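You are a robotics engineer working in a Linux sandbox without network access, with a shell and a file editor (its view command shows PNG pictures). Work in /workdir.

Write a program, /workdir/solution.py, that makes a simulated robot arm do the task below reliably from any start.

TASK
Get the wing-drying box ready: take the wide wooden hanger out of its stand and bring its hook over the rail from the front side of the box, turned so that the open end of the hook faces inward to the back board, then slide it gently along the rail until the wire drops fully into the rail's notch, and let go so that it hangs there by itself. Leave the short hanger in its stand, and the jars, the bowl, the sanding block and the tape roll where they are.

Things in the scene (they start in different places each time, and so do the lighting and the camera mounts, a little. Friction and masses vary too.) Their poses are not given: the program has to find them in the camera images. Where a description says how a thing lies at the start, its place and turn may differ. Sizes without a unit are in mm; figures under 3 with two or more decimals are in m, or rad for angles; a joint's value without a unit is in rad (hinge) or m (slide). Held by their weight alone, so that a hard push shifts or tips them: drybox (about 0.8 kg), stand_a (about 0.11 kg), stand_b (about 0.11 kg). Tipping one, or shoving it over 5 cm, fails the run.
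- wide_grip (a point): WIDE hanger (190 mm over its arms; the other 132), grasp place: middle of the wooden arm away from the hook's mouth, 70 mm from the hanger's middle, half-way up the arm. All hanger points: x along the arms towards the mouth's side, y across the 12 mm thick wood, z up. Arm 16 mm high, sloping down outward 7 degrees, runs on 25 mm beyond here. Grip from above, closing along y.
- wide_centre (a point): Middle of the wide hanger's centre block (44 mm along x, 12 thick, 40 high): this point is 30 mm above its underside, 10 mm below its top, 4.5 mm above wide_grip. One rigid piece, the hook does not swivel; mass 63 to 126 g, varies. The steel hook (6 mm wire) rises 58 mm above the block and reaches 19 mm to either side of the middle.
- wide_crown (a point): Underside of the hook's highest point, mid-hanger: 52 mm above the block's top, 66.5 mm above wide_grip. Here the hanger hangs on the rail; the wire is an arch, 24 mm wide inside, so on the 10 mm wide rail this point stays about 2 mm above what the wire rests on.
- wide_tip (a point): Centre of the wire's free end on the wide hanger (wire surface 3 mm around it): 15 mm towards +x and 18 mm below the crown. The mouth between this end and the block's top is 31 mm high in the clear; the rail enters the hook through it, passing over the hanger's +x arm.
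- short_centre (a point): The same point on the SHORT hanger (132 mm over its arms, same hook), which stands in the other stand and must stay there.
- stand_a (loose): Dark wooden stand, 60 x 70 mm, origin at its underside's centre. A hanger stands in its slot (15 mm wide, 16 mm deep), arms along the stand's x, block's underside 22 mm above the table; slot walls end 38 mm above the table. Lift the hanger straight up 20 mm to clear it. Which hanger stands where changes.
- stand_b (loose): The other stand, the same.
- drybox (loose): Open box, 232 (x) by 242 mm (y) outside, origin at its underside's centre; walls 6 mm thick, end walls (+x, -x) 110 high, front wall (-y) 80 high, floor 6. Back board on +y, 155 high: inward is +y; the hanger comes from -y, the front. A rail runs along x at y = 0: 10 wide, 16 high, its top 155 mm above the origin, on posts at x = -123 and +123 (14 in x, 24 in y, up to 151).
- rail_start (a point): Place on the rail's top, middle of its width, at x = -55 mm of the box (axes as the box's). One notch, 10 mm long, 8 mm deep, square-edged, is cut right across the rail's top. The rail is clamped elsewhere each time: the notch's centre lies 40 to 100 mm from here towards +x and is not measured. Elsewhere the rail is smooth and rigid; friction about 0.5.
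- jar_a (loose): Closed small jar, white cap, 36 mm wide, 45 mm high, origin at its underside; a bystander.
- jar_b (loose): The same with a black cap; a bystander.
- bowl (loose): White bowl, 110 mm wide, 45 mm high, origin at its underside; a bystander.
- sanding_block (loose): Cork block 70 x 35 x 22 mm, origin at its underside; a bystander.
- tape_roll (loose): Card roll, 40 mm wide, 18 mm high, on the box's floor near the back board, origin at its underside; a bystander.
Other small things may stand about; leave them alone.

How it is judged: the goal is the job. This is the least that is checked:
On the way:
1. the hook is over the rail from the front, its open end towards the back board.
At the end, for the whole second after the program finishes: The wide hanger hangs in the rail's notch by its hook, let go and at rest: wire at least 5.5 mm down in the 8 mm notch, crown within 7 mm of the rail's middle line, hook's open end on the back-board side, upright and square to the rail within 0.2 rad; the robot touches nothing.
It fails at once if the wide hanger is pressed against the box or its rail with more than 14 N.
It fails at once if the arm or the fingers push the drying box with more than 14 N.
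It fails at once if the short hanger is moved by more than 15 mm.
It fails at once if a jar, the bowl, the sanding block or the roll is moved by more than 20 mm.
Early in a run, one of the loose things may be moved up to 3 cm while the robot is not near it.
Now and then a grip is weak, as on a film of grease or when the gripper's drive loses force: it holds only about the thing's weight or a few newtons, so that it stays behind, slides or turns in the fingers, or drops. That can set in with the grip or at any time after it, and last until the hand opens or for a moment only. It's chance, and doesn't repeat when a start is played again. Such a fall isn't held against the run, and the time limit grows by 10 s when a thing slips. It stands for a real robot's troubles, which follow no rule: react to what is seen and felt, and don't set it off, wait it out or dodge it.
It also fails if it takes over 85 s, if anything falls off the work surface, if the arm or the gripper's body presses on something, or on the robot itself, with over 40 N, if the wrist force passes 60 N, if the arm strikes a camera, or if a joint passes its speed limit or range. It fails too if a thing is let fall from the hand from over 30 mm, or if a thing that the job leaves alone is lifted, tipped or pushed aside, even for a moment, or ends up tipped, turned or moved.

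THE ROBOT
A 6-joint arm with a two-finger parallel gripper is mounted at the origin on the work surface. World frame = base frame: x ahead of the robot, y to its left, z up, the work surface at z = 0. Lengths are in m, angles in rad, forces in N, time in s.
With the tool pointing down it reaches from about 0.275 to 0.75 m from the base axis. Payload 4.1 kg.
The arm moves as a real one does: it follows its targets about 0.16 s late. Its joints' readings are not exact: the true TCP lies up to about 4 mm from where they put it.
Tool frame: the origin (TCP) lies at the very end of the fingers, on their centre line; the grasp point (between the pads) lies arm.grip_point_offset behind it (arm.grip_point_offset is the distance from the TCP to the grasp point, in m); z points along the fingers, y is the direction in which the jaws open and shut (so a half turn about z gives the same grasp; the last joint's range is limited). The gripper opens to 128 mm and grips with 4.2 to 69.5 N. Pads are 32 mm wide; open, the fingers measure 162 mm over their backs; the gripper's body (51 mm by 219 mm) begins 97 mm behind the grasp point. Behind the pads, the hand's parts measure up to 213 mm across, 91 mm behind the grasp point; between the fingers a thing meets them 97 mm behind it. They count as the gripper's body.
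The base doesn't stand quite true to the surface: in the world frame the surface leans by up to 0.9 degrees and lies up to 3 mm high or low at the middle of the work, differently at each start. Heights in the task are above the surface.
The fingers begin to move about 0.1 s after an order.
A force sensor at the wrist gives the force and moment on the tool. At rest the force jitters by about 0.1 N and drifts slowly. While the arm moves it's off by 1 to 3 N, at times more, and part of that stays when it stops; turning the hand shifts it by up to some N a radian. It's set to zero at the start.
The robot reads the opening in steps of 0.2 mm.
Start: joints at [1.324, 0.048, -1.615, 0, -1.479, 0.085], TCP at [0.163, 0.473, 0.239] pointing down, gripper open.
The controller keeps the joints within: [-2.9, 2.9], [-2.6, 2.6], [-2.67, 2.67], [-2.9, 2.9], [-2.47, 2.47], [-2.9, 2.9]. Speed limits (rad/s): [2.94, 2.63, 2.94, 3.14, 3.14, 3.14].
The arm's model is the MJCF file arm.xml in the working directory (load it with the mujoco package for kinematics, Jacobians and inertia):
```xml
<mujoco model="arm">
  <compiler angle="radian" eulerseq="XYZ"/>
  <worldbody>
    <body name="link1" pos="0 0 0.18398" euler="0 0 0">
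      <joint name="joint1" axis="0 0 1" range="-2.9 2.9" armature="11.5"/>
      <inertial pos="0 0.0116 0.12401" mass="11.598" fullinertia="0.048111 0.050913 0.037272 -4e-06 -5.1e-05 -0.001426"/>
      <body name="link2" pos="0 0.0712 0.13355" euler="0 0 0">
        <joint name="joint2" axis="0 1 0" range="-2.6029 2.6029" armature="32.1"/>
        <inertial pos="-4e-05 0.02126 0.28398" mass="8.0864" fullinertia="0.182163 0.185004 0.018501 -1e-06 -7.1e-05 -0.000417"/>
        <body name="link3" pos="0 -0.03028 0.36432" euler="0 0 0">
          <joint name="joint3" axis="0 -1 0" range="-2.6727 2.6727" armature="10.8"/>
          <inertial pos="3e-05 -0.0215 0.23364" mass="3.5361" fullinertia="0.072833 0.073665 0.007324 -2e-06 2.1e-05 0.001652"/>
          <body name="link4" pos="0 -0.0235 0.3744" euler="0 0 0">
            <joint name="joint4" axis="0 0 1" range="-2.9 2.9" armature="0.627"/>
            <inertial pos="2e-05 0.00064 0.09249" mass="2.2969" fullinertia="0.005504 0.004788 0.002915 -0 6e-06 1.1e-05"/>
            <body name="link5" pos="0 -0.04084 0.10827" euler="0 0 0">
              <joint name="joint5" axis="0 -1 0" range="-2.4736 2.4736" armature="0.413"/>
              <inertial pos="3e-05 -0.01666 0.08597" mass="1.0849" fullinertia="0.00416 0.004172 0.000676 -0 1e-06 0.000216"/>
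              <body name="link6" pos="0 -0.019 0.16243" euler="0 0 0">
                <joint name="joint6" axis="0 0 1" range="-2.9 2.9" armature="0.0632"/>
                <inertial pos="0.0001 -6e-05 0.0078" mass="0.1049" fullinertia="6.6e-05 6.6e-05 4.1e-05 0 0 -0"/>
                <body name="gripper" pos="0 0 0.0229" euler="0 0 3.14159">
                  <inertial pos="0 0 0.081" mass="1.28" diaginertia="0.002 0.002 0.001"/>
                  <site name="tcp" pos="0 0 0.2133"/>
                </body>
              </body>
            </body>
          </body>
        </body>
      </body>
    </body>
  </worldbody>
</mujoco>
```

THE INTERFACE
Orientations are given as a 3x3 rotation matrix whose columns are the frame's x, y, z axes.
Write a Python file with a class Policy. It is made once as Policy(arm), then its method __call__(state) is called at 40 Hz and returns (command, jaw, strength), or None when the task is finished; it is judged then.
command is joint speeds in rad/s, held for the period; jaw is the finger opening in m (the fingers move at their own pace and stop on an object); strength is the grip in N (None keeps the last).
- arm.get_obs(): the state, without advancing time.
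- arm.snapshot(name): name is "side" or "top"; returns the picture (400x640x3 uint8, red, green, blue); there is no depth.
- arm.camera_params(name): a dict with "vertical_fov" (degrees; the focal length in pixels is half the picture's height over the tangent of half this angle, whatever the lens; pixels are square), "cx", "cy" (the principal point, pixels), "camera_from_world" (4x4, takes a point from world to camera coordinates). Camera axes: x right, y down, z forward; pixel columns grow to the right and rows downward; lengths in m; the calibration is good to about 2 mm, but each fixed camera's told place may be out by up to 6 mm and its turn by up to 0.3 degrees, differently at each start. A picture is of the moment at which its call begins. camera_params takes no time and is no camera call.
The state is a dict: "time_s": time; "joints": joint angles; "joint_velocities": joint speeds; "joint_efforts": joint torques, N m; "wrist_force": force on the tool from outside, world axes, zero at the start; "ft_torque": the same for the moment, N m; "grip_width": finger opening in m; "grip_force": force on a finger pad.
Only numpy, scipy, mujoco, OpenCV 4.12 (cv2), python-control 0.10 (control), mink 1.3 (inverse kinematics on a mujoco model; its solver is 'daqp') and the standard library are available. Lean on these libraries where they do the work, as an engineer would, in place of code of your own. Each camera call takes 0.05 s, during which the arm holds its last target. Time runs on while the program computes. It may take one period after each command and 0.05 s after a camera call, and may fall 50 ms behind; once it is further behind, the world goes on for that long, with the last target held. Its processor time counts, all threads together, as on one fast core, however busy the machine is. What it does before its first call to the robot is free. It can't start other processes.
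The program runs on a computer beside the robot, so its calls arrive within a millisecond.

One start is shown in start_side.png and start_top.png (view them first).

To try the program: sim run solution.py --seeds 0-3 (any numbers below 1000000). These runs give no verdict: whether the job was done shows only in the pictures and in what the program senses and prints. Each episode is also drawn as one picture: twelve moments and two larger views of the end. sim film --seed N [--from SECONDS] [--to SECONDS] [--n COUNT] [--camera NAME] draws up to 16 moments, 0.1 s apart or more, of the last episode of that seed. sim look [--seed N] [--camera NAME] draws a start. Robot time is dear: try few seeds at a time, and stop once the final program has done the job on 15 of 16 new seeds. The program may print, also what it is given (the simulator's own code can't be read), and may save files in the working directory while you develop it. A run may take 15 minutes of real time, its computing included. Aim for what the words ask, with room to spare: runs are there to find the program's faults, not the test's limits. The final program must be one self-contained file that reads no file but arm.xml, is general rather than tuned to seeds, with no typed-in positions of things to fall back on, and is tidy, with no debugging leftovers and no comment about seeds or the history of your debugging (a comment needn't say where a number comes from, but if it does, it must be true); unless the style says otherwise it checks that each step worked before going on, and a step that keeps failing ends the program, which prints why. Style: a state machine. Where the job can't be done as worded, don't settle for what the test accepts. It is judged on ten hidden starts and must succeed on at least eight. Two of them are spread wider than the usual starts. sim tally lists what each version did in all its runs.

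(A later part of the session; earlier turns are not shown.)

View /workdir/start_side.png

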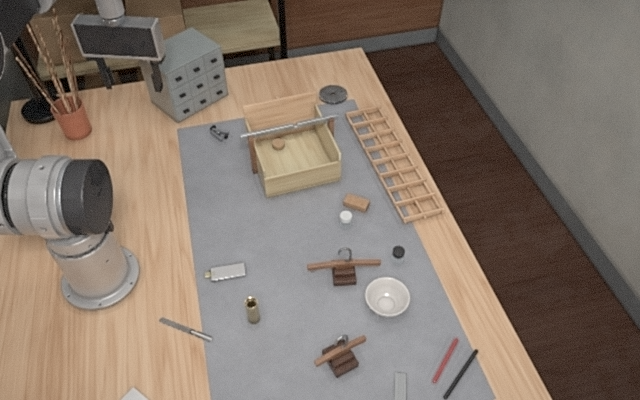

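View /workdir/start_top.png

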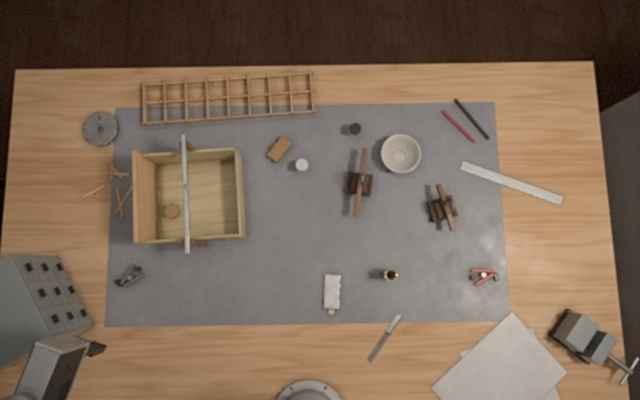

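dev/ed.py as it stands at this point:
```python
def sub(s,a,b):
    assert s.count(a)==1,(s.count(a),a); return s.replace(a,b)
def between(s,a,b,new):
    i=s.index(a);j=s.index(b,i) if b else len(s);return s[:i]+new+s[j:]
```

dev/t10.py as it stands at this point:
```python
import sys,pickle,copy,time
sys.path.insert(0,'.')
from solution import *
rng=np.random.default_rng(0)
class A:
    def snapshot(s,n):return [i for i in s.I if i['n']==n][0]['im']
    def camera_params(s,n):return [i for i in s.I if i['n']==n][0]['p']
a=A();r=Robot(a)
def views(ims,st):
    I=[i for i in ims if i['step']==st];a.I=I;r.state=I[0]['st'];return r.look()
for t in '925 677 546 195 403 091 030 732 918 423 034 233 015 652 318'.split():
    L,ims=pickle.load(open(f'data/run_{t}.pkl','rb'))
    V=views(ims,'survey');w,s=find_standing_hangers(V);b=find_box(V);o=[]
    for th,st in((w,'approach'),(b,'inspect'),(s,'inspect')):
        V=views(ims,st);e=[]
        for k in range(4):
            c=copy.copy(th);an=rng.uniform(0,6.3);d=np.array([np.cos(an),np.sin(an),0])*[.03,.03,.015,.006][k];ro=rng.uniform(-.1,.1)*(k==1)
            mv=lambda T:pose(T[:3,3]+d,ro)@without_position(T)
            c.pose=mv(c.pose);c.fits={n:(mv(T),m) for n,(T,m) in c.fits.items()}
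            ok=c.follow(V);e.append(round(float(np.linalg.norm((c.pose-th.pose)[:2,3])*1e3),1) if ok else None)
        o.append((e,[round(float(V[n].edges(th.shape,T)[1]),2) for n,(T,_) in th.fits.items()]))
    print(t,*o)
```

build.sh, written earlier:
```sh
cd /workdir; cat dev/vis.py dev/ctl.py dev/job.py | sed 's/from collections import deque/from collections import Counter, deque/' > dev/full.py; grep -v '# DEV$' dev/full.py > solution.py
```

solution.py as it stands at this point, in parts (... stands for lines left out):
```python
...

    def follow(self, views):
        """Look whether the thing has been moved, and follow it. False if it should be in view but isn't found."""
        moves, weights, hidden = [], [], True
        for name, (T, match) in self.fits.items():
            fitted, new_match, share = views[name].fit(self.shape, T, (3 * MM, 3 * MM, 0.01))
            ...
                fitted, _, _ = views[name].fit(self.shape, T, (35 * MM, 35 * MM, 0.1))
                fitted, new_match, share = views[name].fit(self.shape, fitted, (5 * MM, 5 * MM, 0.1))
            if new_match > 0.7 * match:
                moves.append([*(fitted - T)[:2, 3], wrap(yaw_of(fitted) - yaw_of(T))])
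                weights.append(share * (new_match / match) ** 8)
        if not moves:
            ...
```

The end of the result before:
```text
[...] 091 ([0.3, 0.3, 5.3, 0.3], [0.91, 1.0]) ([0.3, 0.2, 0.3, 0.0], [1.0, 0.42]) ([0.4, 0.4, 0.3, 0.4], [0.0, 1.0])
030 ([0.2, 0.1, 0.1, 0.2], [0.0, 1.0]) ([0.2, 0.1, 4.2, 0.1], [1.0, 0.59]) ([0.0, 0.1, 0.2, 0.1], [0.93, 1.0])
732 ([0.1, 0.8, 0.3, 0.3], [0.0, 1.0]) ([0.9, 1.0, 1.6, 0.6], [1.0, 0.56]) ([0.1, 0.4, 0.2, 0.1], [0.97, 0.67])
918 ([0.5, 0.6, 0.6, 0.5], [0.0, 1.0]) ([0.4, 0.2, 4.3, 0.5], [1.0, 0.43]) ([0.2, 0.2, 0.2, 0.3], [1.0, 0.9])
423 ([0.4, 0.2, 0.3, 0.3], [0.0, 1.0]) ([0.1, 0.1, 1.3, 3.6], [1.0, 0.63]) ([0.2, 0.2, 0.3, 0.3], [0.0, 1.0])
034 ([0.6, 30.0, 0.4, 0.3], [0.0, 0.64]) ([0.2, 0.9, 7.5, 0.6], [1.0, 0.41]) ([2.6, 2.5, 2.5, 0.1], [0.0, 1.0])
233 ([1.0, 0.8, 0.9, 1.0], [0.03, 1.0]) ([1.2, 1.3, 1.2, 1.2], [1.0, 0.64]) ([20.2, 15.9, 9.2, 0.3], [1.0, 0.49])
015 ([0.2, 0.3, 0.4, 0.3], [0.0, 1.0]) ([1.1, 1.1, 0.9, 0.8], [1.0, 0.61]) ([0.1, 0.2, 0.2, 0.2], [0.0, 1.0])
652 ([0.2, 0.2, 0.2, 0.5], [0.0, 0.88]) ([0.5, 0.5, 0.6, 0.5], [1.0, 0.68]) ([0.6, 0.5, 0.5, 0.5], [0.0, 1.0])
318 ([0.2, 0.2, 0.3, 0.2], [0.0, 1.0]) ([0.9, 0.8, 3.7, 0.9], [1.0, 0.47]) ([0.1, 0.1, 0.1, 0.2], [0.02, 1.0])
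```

```bash
cd /workdir; python - <<'E'
import sys;sys.path.insert(0,'dev')
from ed import *
v=open('dev/vis.py').read()
v=sub(v,'moves, weights, hidden = [], [], True','moves, hidden = [], True')
v=between(v,'                moves.append([*','        def moved','''                quality = share * min(new_match / match, 1) ** 4
                moves.append((quality, *(fitted - T)[:2, 3], wrap(yaw_of(fitted) - yaw_of(T))))
        if not moves:
            return hidden
        _, dx, dy, turn = max(moves)

''')
open('dev/vis.py','w').write(v)
E
sh dev/build.sh; OMP_NUM_THREADS=1 python dev/t10.py; cat solution.py | sed -n '1,330p'
```

```bash
cd /workdir; sed -n '330,$p' solution.py
```

```text
925 ([0.5, 0.6, 0.5, 0.5], [0.08, 0.78]) ([0.2, 0.2, 0.0, 0.1], [1.0, 0.43]) ([0.2, 0.3, 0.5, 0.3], [0.51, 1.0])
677 ([0.2, 0.2, 0.2, 0.2], [0.0, 1.0]) ([0.3, 0.2, 0.3, 0.2], [1.0, 0.59]) ([0.7, 0.6, 0.6, 0.7], [1.0, 1.0])
546 ([0.3, 0.3, 0.3, 0.4], [0.0, 1.0]) ([0.6, 0.7, 6.4, 0.7], [1.0, 0.38]) ([0.3, 0.3, 0.2, 0.1], [1.0, 0.07])
195 ([0.2, 0.1, 0.2, 0.2], [0.0, 1.0]) ([0.1, 0.5, 6.3, 0.2], [1.0, 0.46]) ([1.0, 0.8, 1.0, 0.8], [0.92, 0.39])
403 ([0.1, 0.1, 4.7, 0.3], [0.89, 0.52]) ([0.9, 0.8, 7.0, 0.8], [1.0, 0.47]) ([0.2, 0.3, 0.2, 0.2], [0.0, 1.0])
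091 ([0.8, 0.7, 5.3, 0.7], [0.91, 1.0]) ([0.3, 0.1, 0.3, 0.2], [1.0, 0.42]) ([0.4, 0.4, 0.3, 0.4], [0.0, 1.0])
030 ([0.2, 0.1, 0.1, 0.2], [0.0, 1.0]) ([0.1, 0.1, 7.4, 0.0], [1.0, 0.59]) ([0.2, 0.1, 0.3, 0.5], [0.93, 1.0])
732 ([0.1, 0.8, 0.3, 0.3], [0.0, 1.0]) ([0.1, 1.5, 0.0, 0.1], [1.0, 0.56]) ([0.7, 0.4, 0.5, 0.4], [0.97, 0.67])
918 ([0.5, 0.6, 0.6, 0.5], [0.0, 1.0]) ([0.1, 0.1, 6.9, 0.3], [1.0, 0.43]) ([0.5, 0.4, 0.4, 0.6], [1.0, 0.9])
423 ([0.4, 0.2, 0.3, 0.3], [0.0, 1.0]) ([0.1, 0.0, 0.0, 6.3], [1.0, 0.63]) ([0.2, 0.2, 0.3, 0.3], [0.0, 1.0])
034 ([0.6, 30.0, 0.4, 0.3], [0.0, 0.64]) ([0.2, 0.3, 7.5, 0.3], [1.0, 0.41]) ([2.6, 2.5, 2.5, 0.1], [0.0, 1.0])
233 ([1.0, 0.8, 0.9, 1.0], [0.03, 1.0]) ([0.4, 0.4, 0.4, 0.5], [1.0, 0.64]) ([0.8, 0.8, 0.8, 0.8], [1.0, 0.49])
015 ([0.2, 0.3, 0.4, 0.3], [0.0, 1.0]) ([0.1, 0.1, 0.1, 0.2], [1.0, 0.61]) ([0.1, 0.2, 0.2, 0.2], [0.0, 1.0])
652 ([0.2, 0.2, 0.2, 0.5], [0.0, 0.88]) ([0.1, 0.1, 0.3, 0.0], [1.0, 0.68]) ([0.6, 0.5, 0.5, 0.5], [0.0, 1.0])
318 ([0.2, 0.2, 0.3, 0.2], [0.0, 1.0]) ([0.2, 0.2, 5.9, 0.1], [1.0, 0.47]) ([0.1, 0.1, 0.1, 0.2], [0.02, 1.0])
"""Hang the wide hanger in the notch of the drying box's rail."""
import itertools
from collections import Counter, deque

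import cv2
import mujoco
import numpy as np
from scipy.spatial.transform import Rotation

cv2.setNumThreads(1)
MM = 1e-3
CAMERAS = ("top", "side")
X, Y, Z = np.eye(3)


# ---------------------------------------------------------------- poses

def pose(position=(0, 0, 0), yaw=0.0, pitch=0.0, roll=0.0):
    """4x4 pose; a positive pitch lowers the frame's +x end."""
    T = np.eye(4)
    T[:3, :3] = Rotation.from_euler("ZYX", [yaw, pitch, roll]).as_matrix()
    T[:3, 3] = position
    return T


def apply(T, points):
    return np.asarray(points) @ T[:3, :3].T + T[:3, 3]


def without_position(T):
    T = T.copy()
    T[:3, 3] = 0
    return T


def yaw_of(T):
    return np.arctan2(-T[0, 1], T[1, 1])


def wrap(angle):
    return (angle + np.pi) % (2 * np.pi) - np.pi


# ---------------------------------------------------------------- shapes

class Shape:
    """A union of cuboids (pose, half sizes), with sample points along its edges."""

    def __init__(self, cuboids, spacing):
        self.cuboids = cuboids
        points, tangents, faces = [], [], []
        for T, half in cuboids:
            for a in range(3):
                b, c = (a + 1) % 3, (a + 2) % 3
                n = max(2, round(2 * half[a] / spacing))
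                for sb, sc in itertools.product((-1, 1), repeat=2):
                    local = np.zeros((n, 3))
                    local[:, a] = ((np.arange(n) + 0.5) * 2 / n - 1) * half[a]
                    local[:, b], local[:, c] = sb * half[b], sc * half[c]
                    points.append(apply(T, local))
                    tangents += [T[:3, a]] * n
                    faces += [(sb * T[:3, b], sc * T[:3, c])] * n
        points, tangents, faces = np.vstack(points), np.array(tangents), np.array(faces)
        joined = np.zeros(len(points), bool)
        for sign in (-1, 1):
            joined |= self.contains(points + sign * MM * (faces[:, 0] - faces[:, 1]))
        self.points, self.tangents, self.faces = points[~joined], tangents[~joined], faces[~joined]

    def contains(self, points):
        return np.any([np.all(np.abs((points - T[:3, 3]) @ T[:3, :3]) < half, axis=1)
                       for T, half in self.cuboids], axis=0)

    def edges_seen_from(self, eye):
        """Points, tangents and weights of the unhidden edges; outlines weigh more than creases."""
        rays = eye - self.points
        rays /= np.linalg.norm(rays, axis=1, keepdims=True)
        facing = (np.einsum("nij,nj->ni", self.faces, rays) > 0).sum(1)
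        seen = facing > 0
        starts = self.points + 0.2 * MM * self.faces.sum(1)
        for T, half in self.cuboids:
            o, d = (starts - T[:3, 3]) @ T[:3, :3], rays @ T[:3, :3] + 1e-12
            t0, t1 = (-half - o) / d, (half - o) / d
            seen &= np.minimum(t0, t1).max(1).clip(0) >= np.maximum(t0, t1).min(1)
        weights = np.where(facing == 1, 1.0, 0.3) * np.linalg.norm(np.cross(self.tangents, rays), axis=1)
        return self.points[seen], self.tangents[seen], weights[seen]


def cuboid(centre, size, pitch=0.0):
    return pose(np.multiply(centre, MM), pitch=pitch), np.multiply(size, MM / 2)


def hanger_wood(width):
    """Centre block and arms of a hanger, about the point wide_centre (mm)."""
    middle = (width / 2 + 18) / 2
    height = -4.5 + (70 - middle) * np.tan(ARM_SLOPE)
    return [cuboid((0, 0, -10), (44, 12, 40))] + [
        cuboid((s * middle, 0, height), (width / 2 - 18, 12, 16), s * ARM_SLOPE) for s in (-1, 1)]


ARM_SLOPE = np.radians(7)
STAND_HEIGHT = 52 * MM
RAIL_TOP = 155 * MM
STAND = [cuboid((0, 0, -41), (60, 70, 22))] + [cuboid((0, s * 13.5, -22), (60, 12, 16)) for s in (-1, 1)]
WIDE = Shape(hanger_wood(190), 4 * MM)
LAID_FLAT = pose(roll=-np.pi / 2)     # a hanger on its side, in a level frame whose y points to the hook
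WIDE_LYING = Shape([(LAID_FLAT @ T, half) for T, half in hanger_wood(190)], 4 * MM)
WIDE_IN_STAND = Shape(hanger_wood(190) + STAND, 4 * MM)
SHORT_IN_STAND = Shape(hanger_wood(132) + STAND, 4 * MM)
BOX = Shape([cuboid((0, 0, 3), (232, 242, 6)), cuboid((0, -118, 40), (232, 6, 80)),
             cuboid((0, 118, 77.5), (232, 6, 155)), cuboid((0, 0, 147), (260, 10, 16))]
            + [cuboid((s * 113, 0, 55), (6, 230, 110)) for s in (-1, 1)]
            + [cuboid((s * 123, 0, 75.5), (14, 24, 151)) for s in (-1, 1)], 12 * MM)


# ---------------------------------------------------------------- vision

class View:
    """One camera's picture, as brightness and colour channels that shadows affect little."""

    def __init__(self, picture, params, robot=()):
        self.height, self.width = picture.shape[:2]
        self.focal = self.height / 2 / np.tan(np.radians(params["vertical_fov"]) / 2)
        K = np.array([[self.focal, 0, params["cx"]], [0, self.focal, params["cy"]], [0, 0, 1]])
        self.P = K @ params["camera_from_world"][:3]
        self.eye = np.linalg.inv(params["camera_from_world"])[:3, 3]
        r, g, b = cv2.split(np.log(cv2.GaussianBlur(picture.astype(np.float32), (0, 0), 0.6) + 8))
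        self.brightness, self.warmth = (r + g + b) / 3, r - b
        channels = cv2.merge([self.brightness, 2.5 * self.warmth])
        self.gradient = np.dstack([cv2.Scharr(channels, -1, 1, 0), cv2.Scharr(channels, -1, 0, 1)]) / 32
        self.clear = np.zeros((self.height, self.width), np.float32)
        self.clear[2:-2, 2:-2] = 1
        for centre, radius in robot:
            depth = self.P[2] @ np.append(centre, 1)
            u, v = self.project(centre)
            cv2.circle(self.clear, (round(u), round(v)), round(self.focal * radius / depth), 0, -1)

    def project(self, points):
        h = points @ self.P[:, :3].T + self.P[:, 3]
        return h[..., :2] / h[..., 2:]

    @staticmethod
    def sample(image, pixels):
        return cv2.remap(image, np.atleast_2d(pixels).reshape(-1, pixels.shape[-2], 2).astype(np.float32),
                         None, cv2.INTER_LINEAR)

    def plane(self, image, T, size, cell):
        """The image resampled on a square of the xy plane of pose T; x runs along the rows."""
        grid = np.array([[cell, 0, -cell * size / 2], [0, cell, -cell * size / 2], [0, 0, 0], [0, 0, 1]])
        return cv2.warpPerspective(image, self.P @ T @ grid, (size, size),
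                                   flags=cv2.INTER_LINEAR | cv2.WARP_INVERSE_MAP)

    def edges(self, shape, T):
        """The shape's edge samples that this camera sees at pose T, and their share of the whole."""
        points, tangents, weights = shape.edges_seen_from(apply(np.linalg.inv(T), self.eye))
        clear = self.sample(self.clear, self.project(apply(T, points)))[0] > 0.5
        return (points[clear], tangents[clear], weights[clear]), weights[clear].sum() / weights.sum()

    def match(self, edges, poses):
        """For each pose, how well the edges lie on the picture's edges, from 0 to 1."""
        points, tangents, weights = edges
        M = (self.P @ poses).astype(np.float32)
        h = M[:, :, :3] @ points.T.astype(np.float32) + M[:, :, 3:]
        d = M[:, :, :3] @ tangents.T.astype(np.float32)
        u, v = h[:, 0] / h[:, 2], h[:, 1] / h[:, 2]
        du, dv = d[:, 0] - u * d[:, 2], d[:, 1] - v * d[:, 2]
        g = cv2.remap(self.gradient, u, v, cv2.INTER_LINEAR)
        across = (g[..., 0] * dv - g[..., 2] * du) ** 2 + (g[..., 1] * dv - g[..., 3] * du) ** 2
        along = (g[..., 0] * du + g[..., 2] * dv) ** 2 + (g[..., 1] * du + g[..., 3] * dv) ** 2
        strength = (np.sqrt(across) - np.sqrt(along)).clip(0) / (np.hypot(du, dv) + 1e-9)
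        return strength / (strength + 0.15) @ weights / weights.sum()

    def fit(self, shape, T, spans, axes=(0, 1, 2)):
        """Best pose near T: shifts along T's first two axes and a turn about the third, up to spans.

        Returns the pose, its match and the share of the shape that is in view.
        """
        edges, share = self.edges(shape, T)
        if share < 0.25:
            return T, 0.0, share
        steps = np.array([2.5 * MM, 2.5 * MM, 2.5 * MM / np.linalg.norm(shape.points, axis=1).max()])
        counts = np.ceil(np.divide(spans, steps)).astype(int)
        for _ in range(5):
            grid = np.stack(np.meshgrid(*[np.arange(-n, n + 1) for n in counts]), -1).reshape(-1, 3) * steps
            moves = np.tile(np.eye(4), (len(grid), 1, 1))
            moves[:, axes[:2], 3] = grid[:, :2]
            moves[:, :3, :3] = Rotation.from_rotvec(np.outer(grid[:, 2], np.eye(3)[axes[2]])).as_matrix()
            scores = self.match(edges, T @ moves)
            T = T @ moves[scores.argmax()]
            steps, counts = steps / 2, (1, 1, 1)
        return T, scores.max(), share

    def bars(self, height, sign, pieces, count, stand=False):
        """Poses of level bars that are warmer (sign 1) or cooler (-1) than both their sides.

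        The bar must show in all pieces (mm from its middle); with stand, its middle lies on something dark.
        """
        size, cell, middle = 400, 3 * MM, np.array([0.5, 0, height])
        u, v = (np.mgrid[:size, :size][::-1] - size / 2) * cell
        found = []
        for yaw in np.radians(np.arange(0, 180, 4)):
            T = pose(middle, yaw)
            strip = cv2.blur(self.plane(sign * self.warmth, T, size, cell), (7, 3))
            ridge = (strip - np.maximum(np.roll(strip, 5, 0), np.roll(strip, -5, 0))).clip(-0.05, 0.25)
            parts = [np.roll(ridge, round(s * p * MM / cell), 1) for p in pieces for s in (-1, 1)]
            score = (np.mean(parts, axis=0) + np.min(parts, axis=0)) / 2
            if stand:
                patch = cv2.blur(self.plane(self.brightness, T, size, cell), (13, 7))
                around = np.minimum(np.roll(patch, 20, 0), np.roll(patch, -20, 0))
                score += 0.4 * (around - (np.roll(patch, 6, 0) + np.roll(patch, -6, 0)) / 2).clip(0, 0.3)
            base = apply(np.linalg.inv(T), (0, 0, 0))
            score[np.abs(np.hypot(u - base[0], v - base[1]) - 0.55) > 0.3] = -1
            for _ in range(count):
                _, best, _, (i, j) = cv2.minMaxLoc(score)
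                found.append((best, T @ pose(((i - size / 2) * cell, (j - size / 2) * cell, 0))))
                cv2.circle(score, (i, j), 15, -1, -1)
        kept = []
        for _, T in sorted(found, key=lambda f: -f[0]):
            if len(kept) < count and all(np.linalg.norm(T[:3, 3] - K[:3, 3]) > 50 * MM for K in kept):
                kept.append(T)
        return kept

    def stem_evidence(self, T):
        """Positive if the hook's stem stands on the -x side of the hanger at T, negative if on the +x side.

        The steel shows as a thin line, and its foot as a cooler or darker spot on the wood.
        """
        x, z = np.meshgrid(np.arange(-23, 24), np.arange(6, 39, 2))
        pixels = self.project(apply(T, np.dstack([x, 0 * x, z]) * MM))
        if not self.sample(self.clear, pixels).all():
            return 0.0
        warmth, light = self.sample(self.warmth, pixels), self.sample(self.brightness, pixels)
        left, right = light[4:, 5:-5] - light[4:, :-10], light[4:, 5:-5] - light[4:, 10:]
        line = (np.minimum(np.abs(left), np.abs(right)) * (left * right > 0)).mean(0)
        cooler = (warmth[:, ::-1] - warmth)[(abs(x + 11) <= 4) & (abs(z - 14) <= 6)].mean()
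        darker = (light[:, ::-1] - light)[(abs(x + 9) <= 3) & (z <= 14)].mean()
        return line[:6].max() - line[-6:].max() + cooler + darker / 2


class Sighting:
    """A thing standing on the table: its pose as fitted in each camera, and the pose fused from those."""

    def __init__(self, shape, views, guess, spans):
        self.shape = shape
        self.hanger_frame = LAID_FLAT if shape is WIDE_LYING else np.eye(4)
        T, match, _ = views["top"].fit(shape, guess, spans)
        self.fits = {"top": (T, match)}
        side, side_match, share = views["side"].fit(shape, T, (18 * MM, 22 * MM, 0.02))
        if share > 0.6 and side_match > 0.6 * match:
            self.fits["side"] = (side, side_match)
        self.match = np.mean([match, side_match if share > 0.6 else match])
        self.pose = self.fuse(views)

    def fuse(self, views):
        """Least squares over the cameras' rays, with the table's nominal height as one more measurement."""
        T = self.fits["top"][0]
        information, moment = np.outer(Z, Z) / (3.5 * MM) ** 2, Z * T[2, 3] / (3.5 * MM) ** 2
        for name, (fitted, _) in self.fits.items():
            ray = fitted[:3, 3] - views[name].eye
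            across = (np.eye(3) - np.outer(ray, ray) / (ray @ ray)) / (4 * MM) ** 2
            information, moment = information + across, moment + across @ fitted[:3, 3]
        turn = np.mean([wrap(yaw_of(fitted) - yaw_of(T)) for fitted, _ in self.fits.values()])
        return pose(np.linalg.solve(information, moment), turn) @ without_position(T)

    def hanger_pose(self, T=None):
        """A hanger's own frame, for its fused pose or for one camera's."""
        return (self.pose if T is None else T) @ self.hanger_frame

    def facing_mouth(self, views):
        """Settle on which side a hanger's mouth is."""
        if sum(views[name].stem_evidence(self.hanger_pose(T)) for name, (T, _) in self.fits.items()) < 0:
            self.hanger_frame = self.hanger_frame @ pose(yaw=np.pi)
        return self

    def follow(self, views):
        """Look whether the thing has been moved, and follow it. False if it should be in view but isn't found."""
        moves, hidden = [], True
        for name, (T, match) in self.fits.items():
            fitted, new_match, share = views[name].fit(self.shape, T, (3 * MM, 3 * MM, 0.01))
            if share < 0.4:
                continue
            hidden = False
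            if new_match < 0.9 * match:
                fitted, _, _ = views[name].fit(self.shape, T, (35 * MM, 35 * MM, 0.1))
                fitted, new_match, share = views[name].fit(self.shape, fitted, (5 * MM, 5 * MM, 0.1))
            if new_match > 0.7 * match:
                quality = share * min(new_match / match, 1) ** 4
                moves.append((quality, *(fitted - T)[:2, 3], wrap(yaw_of(fitted) - yaw_of(T))))
        if not moves:
            return hidden
        _, dx, dy, turn = max(moves)

        def moved(T):
            return pose(T[:3, 3] + (dx, dy, 0), turn) @ without_position(T)

        self.pose = moved(self.pose)
        self.fits = {name: (moved(T), match) for name, (T, match) in self.fits.items()}
        return True


def best(sightings, least_match=0.27):
    return max((s for s in sightings if s.match > least_match), key=lambda s: s.match, default=None)


def find_standing_hangers(views):
    """The wide and the short hanger in their stands (None if not seen), +x towards the mouth."""
    guesses = [pose((*T[:2, 3], STAND_HEIGHT), yaw_of(T))
               for T in views["top"].bars(STAND_HEIGHT + 5 * MM, 1, (42, 54), 4, stand=True)]
    wide, short = [], []
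    for spans in ((30 * MM, 5 * MM, 0.07), (35 * MM, 20 * MM, 0.4)):
        for guess in guesses:
            as_wide, as_short = (Sighting(shape, views, guess, spans) for shape in (WIDE_IN_STAND, SHORT_IN_STAND))
            if as_wide.match > as_short.match:
                wide.append(as_wide)
            else:
                short.append(as_short)
            if best(wide, 0.33) and best(short, 0.33):
                return best(wide).facing_mouth(views), best(short)
    return best(wide) and best(wide).facing_mouth(views), best(short)


def find_fallen_hanger(views, short):
    """The wide hanger out of its stand, lying flat or standing on its block, or None."""
    found = []
    for bar in views["top"].bars(12 * MM, 1, (35, 55, 78), 4):
        if np.hypot(*bar[:2, 3]) < 0.76 and np.hypot(*(bar - short.pose)[:2, 3]) > 50 * MM:
            for shape, height, turn in ((WIDE_LYING, 6, 0), (WIDE_LYING, 6, np.pi), (WIDE, 30, 0)):
                guess = pose((*bar[:2, 3], height * MM), yaw_of(bar) + turn)
                found.append(Sighting(shape, views, guess, (30 * MM, 12 * MM, 0.1)))
    return best(found, 0.37)
```

```text


def find_box(views):
    rails = views["top"].bars(RAIL_TOP, -1, (10, 30, 50, 70, 90), 3)
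    return best(Sighting(BOX, views, rail @ pose((0, 0, -RAIL_TOP), turn), (70 * MM, 5 * MM, 0.04))
                for rail in rails for turn in (0, np.pi))


def gap_to(points, T, half):
    """Level distance from points to the rectangle of the given half sizes about pose T."""
    local = apply(np.linalg.inv(T), points)[..., :2]
    return np.linalg.norm((np.abs(local) - half).clip(0), axis=-1)


def find_free_place(view, tall_things, near):
    """A pose on the bare table with room for the wide hanger and the hand, preferably near the given point."""
    size, cell = 300, 4 * MM
    plane = pose((0.5, 0, 0))
    busy = view.plane(np.where(view.clear > 0, np.linalg.norm(view.gradient, axis=2), 1), plane, size, cell)
    room = cv2.distanceTransform((busy < 0.05).astype(np.uint8), cv2.DIST_L2, 5) * cell
    options = []
    for radius, azimuth, turn in itertools.product(np.arange(0.32, 0.62, 0.02), np.arange(-0.9, 0.5, 0.04),
                                                   (-0.5, 0, 0.5)):
        T = pose(yaw=azimuth) @ pose((radius, 0, 0), np.pi + turn - azimuth)
        line = apply(T, np.outer(np.linspace(-0.11, 0.11, 9), X))
        i, j = ((line - plane[:3, 3])[:, :2] / cell + size / 2).astype(int).T
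        clearance = min(room[j, i].min(), 60 * MM,
                        *(gap_to(line, thing, half).min() - 80 * MM for thing, half in tall_things))
        options.append((clearance - 0.05 * np.linalg.norm(T[:2, 3] - near[:2]), clearance, T))
    _, clearance, T = max(options, key=lambda option: option[0])
    return T if clearance > 20 * MM else None


# ---------------------------------------------------------------- robot

DT = 1 / 40
JOINT_RANGE = np.array([2.9, 2.6, 2.67, 2.9, 2.47, 2.9]) - 0.05
JOINT_SPEED = 0.7 * np.array([2.94, 2.63, 2.94, 3.14, 3.14, 3.14])


class Abort(Exception):
    """The job cannot go on."""


class Robot:
    """Kinematics, sensing and motions. A motion is a generator that yields once per control period."""

    def __init__(self, arm):
        self.arm = arm
        self.model = mujoco.MjModel.from_xml_path("arm.xml")
        self.data = mujoco.MjData(self.model)
        self.state = self.tcp = self.q = self.target = self.home = None
        self.speeds = self.last_speeds = np.zeros(6)
        self.jaw, self.strength = 0.128, None
        self.wrenches = deque(maxlen=40)
        self.jolt = 0.0     # change of the wrist moment in the last period

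    def update(self, state):
        self.jolt = 0.0
        if self.state and state["time_s"] - self.state["time_s"] < 2 * DT:
            self.jolt = np.linalg.norm(state["ft_torque"] - self.state["ft_torque"])
        self.state = state
        self.last_speeds, self.speeds = self.speeds, np.zeros(6)
        self.tcp = self.kinematics(state["joints"])
        self.wrenches.append(np.concatenate([state["wrist_force"], state["ft_torque"]]))
        if self.q is None:
            self.q, self.target, self.home = np.array(state["joints"]), self.tcp, self.tcp

    def kinematics(self, q):
        self.data.qpos[:] = q
        mujoco.mj_kinematics(self.model, self.data)
        T = np.eye(4)
        T[:3, :3], T[:3, 3] = self.data.site_xmat[0].reshape(3, 3), self.data.site_xpos[0]
        return T

    def wrench(self, periods):
        """Mean wrist force and moment over the last periods."""
        return np.mean(list(self.wrenches)[-periods:], axis=0)

    def look(self, frames=1):
        tcp = self.kinematics(self.state["joints"])
        joints = self.data.xpos[2:]
        spheres = [(p, radius) for a, b, radius in zip(joints, joints[1:], (0.09, 0.08, 0.075, 0.06, 0.05))
                   for p in np.linspace(a, b, 8)]
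        spheres += [(apply(tcp, (0, y, z)), 0.04) for y in np.linspace(-0.09, 0.09, 7) for z in (-0.125, -0.17)]
        spheres += [(apply(tcp, (0, s * (self.state["grip_width"] / 2 + 0.008), z)), 0.02)
                    for s in (-1, 1) for z in np.linspace(-0.1, -0.01, 6)]
        return {name: View(np.mean([self.arm.snapshot(name) for _ in range(frames)], axis=0),
                           self.arm.camera_params(name), spheres) for name in CAMERAS}

    def solve(self, target, iterations):
        """Joint angles for a TCP pose, going on from the present ones; None if it is out of reach."""
        q, jacobian = self.q.copy(), np.zeros((6, 6))
        for _ in range(iterations):
            T = self.kinematics(q)
            mujoco.mj_comPos(self.model, self.data)
            mujoco.mj_jacSite(self.model, self.data, jacobian[:3], jacobian[3:], 0)
            error = np.concatenate([(target - T)[:3, 3],
                                    Rotation.from_matrix(target[:3, :3] @ T[:3, :3].T).as_rotvec()])
            step = jacobian.T @ np.linalg.solve(jacobian @ jacobian.T + 1e-5 * np.eye(6), error)
            q += step / max(1, np.abs(step).max() / 0.3)
        return q if np.all(np.abs(q) < JOINT_RANGE) and np.linalg.norm(error[:3]) < 5 * MM else None

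    def aim(self, target):
        """Set this period's joint speeds so that the TCP's target becomes the given pose."""
        q = self.solve(target, 3)
        if q is None:
            raise Abort("a pose is out of the arm's reach")
        speeds = (q - self.q) / DT
        self.speeds = speeds / max(1, np.max(np.abs(speeds) / JOINT_SPEED))
        self.q, self.target = self.q + self.speeds * DT, target

    def nudge(self, shift):
        self.aim(pose(shift) @ self.target)

    def wait(self, seconds):
        for _ in range(round(seconds / DT)):
            yield

    @staticmethod
    def ramp(seconds):
        u = np.linspace(0, 1, max(round(seconds / DT), 4) + 1)[1:]
        return u - np.sin(2 * np.pi * u) / (2 * np.pi)

    def move(self, goal, speed):
        """Straight move at the given mean speed."""
        start = self.target
        shift = (goal - start)[:3, 3]
        turn = Rotation.from_matrix(goal[:3, :3] @ start[:3, :3].T).as_rotvec()
        distance = np.linalg.norm(shift)
        for u in self.ramp(max(distance / speed, 3.5 * np.sqrt(distance), np.linalg.norm(turn) / 0.6)):
            T = pose(start[:3, 3] + u * shift)
            T[:3, :3] = Rotation.from_rotvec(u * turn).as_matrix() @ start[:3, :3]
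            self.aim(T)
            yield

    @staticmethod
    def wrist_angle(T):
        """Approximate angle of the last joint with the tool at T, pointing about down."""
        return wrap(np.arctan2(T[1, 3], T[0, 3]) + 0.09 - yaw_of(T) - np.pi)

    def swing(self, goal, speed):
        """Move round the base's axis, turning the hand the way that its last joint's range allows."""
        start = self.target
        a, b = (np.array([np.hypot(T[0, 3], T[1, 3]), np.arctan2(T[1, 3], T[0, 3]), T[2, 3]]) for T in (start, goal))
        wrist_turn = self.wrist_angle(goal) - self.wrist_angle(start)
        yaw = b[1] - a[1] - wrist_turn
        tilt = Rotation.from_matrix((pose(yaw=yaw) @ start)[:3, :3].T @ goal[:3, :3]).as_rotvec()
        distance = np.linalg.norm((b - a) * (1, (a[0] + b[0]) / 2, 1))
        for u in self.ramp(max(distance / speed, 2.8 * np.sqrt(distance), abs(wrist_turn) / 0.95,
                               abs(b[1] - a[1]) / 0.9, np.linalg.norm(tilt) / 0.6)):
            radius, azimuth, height = a + u * (b - a)
            T = pose((radius * np.cos(azimuth), radius * np.sin(azimuth), height), u * yaw)
            T[:3, :3] = T[:3, :3] @ start[:3, :3] @ Rotation.from_rotvec(u * tilt).as_matrix()
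            self.aim(T)
            yield

    def brake(self):
        for speeds in np.linspace(self.last_speeds, 0, 6)[1:]:
            self.aim(self.kinematics(self.q + speeds * DT))
            yield

    def touch(self, direction, reach, speed, force=1.2):
        """Advance until this force, or its moment on a short lever, is felt; returns the TCP's pose there, or None."""
        yield from self.wait(0.35)
        zero = self.wrench(5)
        for _ in range(round(reach / speed / DT)):
            self.nudge(direction * speed * DT)
            yield
            change = self.wrench(2) - zero
            if -change[:3] @ direction > 1.3 * force or np.linalg.norm(change[3:]) > 0.08 * force:
                contact = self.tcp
                self.nudge(direction * (direction @ (contact - self.target)[:3, 3]))
                yield
                return contact
        return None

    def move_jaw(self, opening):
        """Bring the fingers slowly to the given opening."""
        start = self.state["grip_width"]
        for self.jaw in np.linspace(start, opening, 2 + round(abs(opening - start) / 0.05 / DT)):
            yield
        yield from self.wait(0.3)


# ---------------------------------------------------------------- job

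JAW_OPEN = 42 * MM
JAW_LOOSE = 19 * MM        # free of the wood, yet keeping it from falling over
JAW_HOOK = 62 * MM         # round the whole hook
FIRM, LIGHT, HARD = 30, 8, 69     # grips (N): to carry, to let the hanger pivot, to hold the bare wire
CARRY_HEIGHT = 0.295       # of the grip: even a hanger that has swung down clears the short hanger's hook
LARGEST_TILT = np.radians(22)
SLIDE_LOAD = 1.6           # N on the rail
LATEST_CHECK = 78          # s
MAX_VISITS = 5

# Places of the hanger's centre in the box's frame (mm).
OVER_WALL_Y, ON_WALL_Z = -126, 110       # block above, and resting on, the front wall
AT_RAIL_Y, AT_RAIL_Z = -100, 154.5       # tip of the arm against the rail's front
MOUTH_Z = 121.5                          # rail midway in the hook's mouth
HOOKED_Y = -12                           # beyond this the hook's open end has passed the rail's middle
ON_RAIL_Z = 95
SLIDE_START_X, SLIDE_END_X = -42, 65     # to either side of every place that the notch can have


def arm_point(x):
    """Point on the middle line of the hanger's gripped arm."""
    return np.array([x, 0, -4.5 * MM + (x + 70 * MM) * np.tan(ARM_SLOPE)])


class Slip(Exception):
    """The hanger may have moved in the fingers."""


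class Policy:
    """State machine. Each state is a generator method that returns the next state."""

    def __init__(self, arm):
        self.robot = Robot(arm)
        self.pad_offset = arm.grip_point_offset
        self.wide = self.short = self.box = self.table_view = None
        self.frame = None           # the box's pose as the held hanger feels it
        self.hand_turn = 0.0        # which of the two equal ways round the hand grips
        self.grip_x = -70 * MM      # where along the hanger the pads are
        self.pitch = 0.0            # how far the hanger has turned in the fingers
        self.holding = False
        self.in_free_air = False
        self.slips = 0              # since the fingers last closed
        self.doubts = set()         # surprising measurements that have already been made twice
        self.step = self.survey
        self.machine = self.run()

    def __call__(self, state):
        self.robot.update(state)
        if next(self.machine, "finished") == "finished":
            return None
        return self.robot.speeds, self.robot.jaw, self.robot.strength

    def run(self):
        visits = Counter()
        while self.step:
            visits[self.step] += 1
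            try:
                if visits[self.step] > MAX_VISITS:
                    raise Abort("this step keeps failing")
                self.step = yield from self.watched(self.step())
            except Slip as reason:
                print(f"{self.robot.state['time_s']:.1f} s, {self.step.__name__}: {reason}")
                self.step = self.recovery_from(self.step)
                self.slips += 1
                self.holding = self.in_free_air = False
            except Abort as reason:
                print(f"gave up in {self.step.__name__}: {reason}")
                return

    def watched(self, state):
        """Run a state, checking the hold on the hanger in every period."""
        robot = self.robot
        while True:
            try:
                next(state)
            except StopIteration as finished:
                return finished.value
            yield
            if self.holding and not self.grip_is_firm():
                raise Slip("the grip has gone weak")
            if self.in_free_air and robot.jolt > 0.08:
                raise Slip("felt a jolt")

    def recovery_from(self, state):
        if state in (self.close, self.unseat, self.lift) and (self.robot.tcp - self.picked_at)[2, 3] < 30 * MM:
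            return self.put_back
        if state in (self.touch_wall, self.touch_rail, self.thread, self.lower, self.slide, self.seat,
                     self.regrip_on_rail):
            return self.regrip_on_rail if self.place(self.robot.tcp)[1] > HOOKED_Y else self.back_out
        return self.rescue

    # ------------------------------------------------------------ helpers

    def doubt(self, what):
        """Treat a surprising measurement as a slip, unless it has come up before."""
        if what not in self.doubts:
            self.doubts.add(what)
            raise Slip(what)

    def grip_is_firm(self):
        return self.has_hanger() and self.robot.state["grip_force"] > 0.7 * FIRM

    def has_hanger(self):
        return 9 * MM < self.robot.state["grip_width"] < 15 * MM

    def has_hook(self):
        return 28 * MM < self.robot.state["grip_width"] < 42 * MM

    @property
    def grasp(self):
        """Pose of the TCP in the hanger's frame."""
        return (pose(arm_point(self.grip_x), pitch=-self.pitch)
                @ pose(-Z * self.pad_offset, self.hand_turn, roll=np.pi))

    def upright_hand(self, grip, heading):
        """TCP pose, pointing down, with the pads at grip and the hanger's plane along heading."""
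        return pose(grip - Z * self.pad_offset, heading + self.hand_turn, roll=np.pi)

    def at(self, x, y, z):
        """TCP pose that puts the hanger's centre at this place in the box (mm), mouth to the back board."""
        return self.frame @ pose(np.array([x, y, z]) * MM, np.pi / 2) @ self.grasp

    def place(self, tcp):
        """Place of the hanger's centre in the box (mm) for this TCP pose."""
        return (np.linalg.inv(self.frame) @ tcp @ np.linalg.inv(self.grasp))[:3, 3] / MM

    def lookout(self):
        """TCP pose well in front of the box, where a held hanger is broadside to the side camera."""
        point = apply(self.box.pose, (0, -0.46, 0))
        point *= np.clip(np.hypot(*point[:2]), 0.5, 0.6) / np.hypot(*point[:2])
        return pose((*point[:2], CARRY_HEIGHT - self.pad_offset), roll=np.pi)

    def plan_grasp(self, hanger):
        """Aim for the grasp place of the hanger at this pose, the way round that suits the last joint best."""
        self.standing, self.grip_x, self.pitch = hanger, -70 * MM, 0.0
        self.hand_turn = min((0, np.pi), key=lambda turn: max(
            abs(self.robot.wrist_angle(T @ pose(yaw=turn, roll=np.pi)))
            for T in (hanger, self.box.pose @ pose(yaw=np.pi / 2))))
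< truncated lines 326-412 >
...       return self.unseat

    def unseat(self):
        """Take the hanger's weight while it is still in the slot, and feel that it has come along."""
        robot = self.robot
        yield from robot.move(pose(Z * 12 * MM) @ robot.target, 0.03)
        yield from robot.wait(0.4)
        across = (robot.tcp @ np.linalg.inv(self.grasp))[:3, 1]
        moment = (robot.wrench(8) - self.empty_wrench)[3:] @ across
        if moment < 0.02:
            raise Slip("the hanger's weight is not in the hand")
        if moment < 0.036:
            self.doubt("the hanger feels too light")
        return self.lift

    def lift(self):
        yield from self.rise_to(CARRY_HEIGHT, 0.14)
        self.in_free_air = True
        yield from self.robot.swing(self.lookout(), 0.25)
        return self.inspect

    def inspect(self):
        """See how the hanger sits in the fingers, and where the box and the short hanger are now."""
        robot = self.robot
        yield from robot.wait(0.3)
        views = robot.look(2)
        hold = self.measure_hold(views["side"])
        if hold is None:
            raise Slip("the hanger is not seen in the hand")
        self.pitch, self.grip_x = hold
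        if abs(self.pitch) < np.radians(3) and not self.slips:
            self.pitch = 0.0    # within what the camera can tell, so trust the level grasp
        usable = abs(self.pitch) < LARGEST_TILT and -85 * MM < self.grip_x < -45 * MM
        if not (usable and self.grip_is_firm() and self.slips < 2):
            return self.set_down
        self.holding = True
        self.short.follow(views)
        if not self.box.follow(views):
            self.box = find_box(views) or self.box
            return self.inspect
        return self.carry

    # ------------------------------------------------------------ states: hanging it

    def carry(self):
        self.frame, self.lane = self.box.pose, self.choose_lane()
        self.in_free_air = True
        yield from self.robot.swing(self.at(self.lane, OVER_WALL_Y, 260), 0.25)
        return self.touch_wall

    def touch_wall(self):
        """Rest the block on the front wall to learn the hanger's height against the box."""
        robot = self.robot
        yield from robot.move(self.at(self.lane, OVER_WALL_Y, ON_WALL_Z + 11), 0.09)
        self.in_free_air = False
        contact = yield from robot.touch(-Z, 25 * MM, 0.005)
        if contact is None:
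            raise Slip("the front wall was not felt")
        error = self.place(contact)[2] - ON_WALL_Z
        if error > 9:
            self.doubt("the front wall was felt too early")
        self.frame = self.frame @ pose(Z * error * MM)
        return self.touch_rail

    def touch_rail(self):
        """Touch the rail's front with the arm's tip to learn the hanger's distance from it."""
        robot = self.robot
        yield from robot.move(self.at(self.lane, OVER_WALL_Y, AT_RAIL_Z), 0.07)
        contact = yield from robot.touch(self.frame[:3, 1], 46 * MM, 0.012)
        if contact is None:
            raise Slip("the rail was not felt")
        self.frame = self.frame @ pose(Y * (self.place(contact)[1] - AT_RAIL_Y) * MM)
        return self.thread

    def thread(self):
        """Pass the hanger's arm under the rail until the rail is inside the hook."""
        robot = self.robot
        yield from robot.move(self.at(self.lane, AT_RAIL_Y - 7, AT_RAIL_Z), 0.03)
        yield from robot.wait(0.1)
        self.in_free_air = True
        yield from robot.move(self.at(self.lane, AT_RAIL_Y - 7, MOUTH_Z), 0.05)
        yield from robot.move(self.at(self.lane, 0, MOUTH_Z), 0.06)
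        yield from robot.move(self.at(SLIDE_START_X, 0, ON_RAIL_Z + 9), 0.05)
        return self.lower

    def lower(self):
        robot = self.robot
        yield from robot.wait(0.3)
        self.in_free_air = False
        self.free_wrench = robot.wrench(5)
        contact = yield from robot.touch(-Z, 18 * MM, 0.007)
        if contact is None:
            raise Slip("the hook did not come to rest on the rail")
        return self.slide

    def rail_force(self):
        """Force of the rail on the hook, in the box's axes."""
        return (self.robot.wrench(3) - self.free_wrench)[:3] @ self.frame[:3, :3]

    def ride(self, forward):
        """One period of moving along the rail (mm/s) with the hook centred and pressed lightly down."""
        _, sideways, load = self.rail_force()
        across = 1.0 * (sideways - np.clip(sideways, -0.3, 0.3))
        up = np.clip(0.9 * (load - SLIDE_LOAD), -4, 4) - 3 * (load < 0.5)
        self.robot.nudge(self.frame[:3, :3] @ (forward, across, up) * MM * DT)

    def slide(self):
        """Slide along the rail; pause wherever the support is lost, so that the wire can sink."""
        robot = self.robot
        track = []
        for _ in range(round(25 / DT)):
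            drag, _, load = self.rail_force()
            self.ride(9 * np.clip((load - 0.4) / 0.7, 0.12, 1) * np.clip(2.2 + drag, -0.3, 1))
            yield
            x, _, z = self.place(robot.tcp)
            track.append((x, z))
            self.rail_z = np.median([height for place, height in track if x - 16 < place < x - 6] or [track[0][1]])
            if z < self.rail_z - 4:
                return self.seat
            if x > SLIDE_END_X:
                break
        raise Slip("the notch was not felt")

    def seat(self):
        """Feel the notch's far side and its floor, and leave the wire in its middle."""
        robot = self.robot
        along = self.frame[:3, 0]
        yield from robot.move(pose(Z * 0.5 * MM) @ robot.target, 0.01)
        if (yield from robot.touch(along, 9 * MM, 0.005, force=0.9)) is None:
            raise Slip("the notch's far side was not felt")
        yield from robot.move(pose(-along * 2 * MM) @ robot.target, 0.01)
        floor = yield from robot.touch(-Z, 8 * MM, 0.004)
        if floor is None or self.rail_z - self.place(floor)[2] < 6.3:
            raise Slip("the wire is not fully down in the notch")
        self.hung = self.box.pose @ pose((self.place(floor)[0] * MM, 0, (ON_RAIL_Z - 8) * MM), np.pi / 2)
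        print(f"the wire is {self.rail_z - self.place(floor)[2]:.1f} mm down in the notch")
        yield from robot.wait(0.3)
        return self.release

    def release(self):
        robot = self.robot
        yield from self.let_go(JAW_OPEN)
        yield from self.rise_to(0.23)
        if robot.state["time_s"] > LATEST_CHECK:
            print("let go; no time is left to check with the camera")
            return None
        yield from robot.swing(robot.home, 0.42)
        return self.verify

    def verify(self):
        yield from self.robot.wait(0.6)
        view = self.robot.look(3)["top"]
        bias = (self.box.fits["top"][0] - self.box.pose)[:3, 3]
        expected = pose(bias) @ self.hung
        T, match, share = view.fit(WIDE, expected, (10 * MM, 15 * MM, 0.25))
        empty_match = self.table_view.match(view.edges(WIDE, T)[0], T[None])[0]
        if match < empty_match + 0.05 or abs(wrap(yaw_of(T) - yaw_of(expected))) > 0.2:
            raise Abort("the hanger is not seen hanging square in the notch")
        print("the hanger hangs in the notch")

    # ------------------------------------------------------------ states: after a slip

    def put_back(self):
        """The hanger has hardly left its place: let it down, let go and grip it anew."""
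        robot = self.robot
        robot.strength = LIGHT
        yield from robot.brake()
        if not self.has_hanger():
            return self.search
        yield from robot.move(self.picked_at, 0.03)
        yield from robot.wait(0.2)
        yield from self.let_go(JAW_LOOSE)
        yield from robot.wait(0.2)
        return self.close

    def rescue(self):
        """Take whatever is still held clear of everything, for another inspection."""
        robot = self.robot
        yield from robot.brake()
        yield from robot.wait(0.3)
        if self.has_hanger():
            yield from self.rise_to(CARRY_HEIGHT, 0.12)
        if self.has_hanger():
            yield from robot.swing(self.lookout(), 0.2)
        return self.inspect if self.has_hanger() else self.search

    def back_out(self):
        """Withdraw from under the rail, gripping lightly so that the hanger gives way to the box."""
        robot = self.robot
        yield from robot.brake()
        x, y, z = self.place(robot.target)
        robot.strength = LIGHT
        if y > AT_RAIL_Y - 6:
            yield from robot.move(self.at(x, min(y, -40), z), 0.05)
            z = max(z, MOUTH_Z + 22)
            yield from robot.move(self.at(x, min(y, -65), z), 0.05)
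        yield from robot.move(self.at(x, OVER_WALL_Y, z), 0.05)
        robot.strength = FIRM
        return self.rescue

    def regrip_on_rail(self):
        """The hook is round the rail: let the hanger hang there, and take it anew."""
        robot = self.robot
        yield from robot.brake()
        x = self.place(robot.target)[0]
        robot.strength = LIGHT
        if not self.has_hanger():
            yield from self.let_go(JAW_OPEN)
        yield from robot.move(self.at(x, 0, ON_RAIL_Z), 0.02)
        yield from self.let_go(JAW_OPEN)
        self.grip_x, self.pitch = -70 * MM, 0.0
        yield from robot.move(self.at(x, 0, ON_RAIL_Z - 3), 0.02)
        yield from robot.wait(1.0)
        yield from self.take_hold()
        yield from robot.move(self.at(x, 0, ON_RAIL_Z + 9), 0.03)
        yield from robot.move(self.at(max(x - 20, SLIDE_START_X) if x < SLIDE_END_X - 5 else SLIDE_START_X, 0, ON_RAIL_Z + 9), 0.05)
        return self.lower

    def set_down(self):
        """Pivot the hanger level on the table, stand it on its block and loosen the fingers."""
        robot = self.robot
        self.holding = self.in_free_air = False
        spot = self.free_place()
        spot = min((spot, spot @ pose(yaw=np.pi)), key=lambda T: abs(robot.wrist_angle(self.upright_hand(T[:3, 3], yaw_of(T)))))
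        corners = np.array([(95, 0, -15.6), (22, 0, -30), (-22, 0, -30)]) * MM - arm_point(self.grip_x)

        def resting(pitch):
            turned = apply(pose(pitch=pitch), corners)
            grip = apply(spot, (95 * MM - turned[0, 0], 0, -turned[:, 2].min()))
            return self.upright_hand(grip, yaw_of(spot))

        above = resting(self.pitch)
        above[2, 3] = max(robot.target[2, 3], above[2, 3])
        yield from robot.swing(above, 0.2)
        yield from robot.move(pose(Z * 20 * MM) @ resting(self.pitch), 0.1)
        if not self.has_hanger():
            return self.search
        yield from robot.touch(-Z, 22 * MM, 0.02, force=1.0)
        robot.strength = LIGHT
        offset = (robot.target - resting(self.pitch))[:3, 3] - Z * 2 * MM
        for u in robot.ramp(0.5 + 1.8 * abs(self.pitch)):
            robot.aim(pose((1 - u) * offset) @ resting((1 - u) * self.pitch))
            yield
        yield from robot.wait(0.3)
        if not self.has_hanger():
            return self.search
        yield from self.let_go(JAW_LOOSE)
        self.grip_x, self.pitch = -70 * MM, 0.0
        yield from robot.move(spot @ pose(Z * 30 * MM) @ self.grasp, 0.03)
        yield from robot.wait(0.3)
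        return self.close

    def search(self):
        """The hand is empty: go out of the cameras' way and find the hanger again."""
        robot = self.robot
        yield from self.let_go(max(robot.state["grip_width"], JAW_OPEN))
        yield from self.rise_to(0.25)
        yield from robot.swing(robot.home, 0.42)
        yield from robot.wait(0.2)
        views = robot.look(3)
        self.table_view = views["top"]
        if not (self.short.follow(views) and self.box.follow(views)):
            raise Abort("the short hanger or the box is no longer seen as it stood")
        in_stand = Sighting(WIDE_IN_STAND, views, self.stand.fits["top"][0], (30 * MM, 25 * MM, 0.2))
        found = in_stand if in_stand.match > 0.87 * self.stand.match else find_fallen_hanger(views, self.short)
        if found is None:
            raise Abort("the wide hanger is not seen in its stand or on the open table")
        self.wide = found.facing_mouth(views)
        return self.pinch_hook if found.shape is WIDE_LYING else self.approach

    def pinch_hook(self):
        """Take the lying hanger by its hook, the hand leaning so that a quarter turn will stand it up."""
        robot = self.robot
        lying = self.wide.pose
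        turn = min((-np.pi / 2, np.pi / 2),
                   key=lambda turn: abs(robot.wrist_angle(lying @ pose(yaw=turn, roll=np.pi))))
        for lean in np.radians((35, 25, 15)):
            fingers_corner = lying @ pose((0, 50 * MM, -6 * MM), roll=-lean)
            pinch = fingers_corner @ pose(-Y * 16 * MM, turn, roll=np.pi)
            above = pose(Z * 0.21) @ pinch
            hand = apply(pinch, [(0, y, z) for y in (-0.11, 0, 0.11) for z in (-0.1, -0.17)])
            if all(robot.solve(T, 40) is not None for T in (pinch, above)) and all(
                    gap_to(hand, *thing).min() > 35 * MM for thing in self.tall_things()):
                break
        else:
            raise Abort("the fallen hanger's hook can't be reached")
        self.hook_grasp = np.linalg.inv(self.wide.hanger_pose()) @ pinch
        robot.jaw, robot.strength = JAW_HOOK, HARD
        yield from robot.swing(above, 0.42)
        yield from robot.move(pose(Z * 70 * MM) @ pinch, 0.15)
        blocked = yield from robot.touch(-Z, 58 * MM, 0.028, force=2)
        table = None if blocked is not None else (yield from robot.touch(-Z, 26 * MM, 0.012, force=2))
        if table is None:
            yield from robot.move(above, 0.12)
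            raise Abort("the fingers can't get down to the table beside the fallen hanger's hook")
        yield from robot.move(pose(Z * 0.7 * MM) @ table, 0.02)
        yield from robot.move_jaw(25 * MM)
        if not self.has_hook():
            return self.search
        robot.jaw = 0
        yield from robot.move(above, 0.12)
        return self.stand_up if self.has_hook() else self.search

    def stand_up(self):
        """Turn the hanger upright by its hook and stand it on the table."""
        robot = self.robot
        spot = self.free_place() @ pose(Z * 30 * MM)
        spot = min((spot, spot @ pose(yaw=np.pi)), key=lambda T: abs(
            robot.wrist_angle(T @ self.hook_grasp) - robot.wrist_angle(robot.target)))
        yield from robot.swing(pose(Z * 0.14) @ spot @ self.hook_grasp, 0.2)
        yield from robot.move(pose(Z * 14 * MM) @ spot @ self.hook_grasp, 0.12)
        if not self.has_hook() or (yield from robot.touch(-Z, 30 * MM, 0.012)) is None:
            return self.search
        yield from robot.wait(0.3)
        yield from self.let_go(JAW_HOOK)
        yield from robot.move(pose(Z * 0.09) @ robot.target, 0.12)
        self.plan_grasp(spot)
        robot.jaw = JAW_OPEN
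        yield from robot.swing(pose(Z * 0.13) @ spot @ self.grasp, 0.2)
        return self.descend
```

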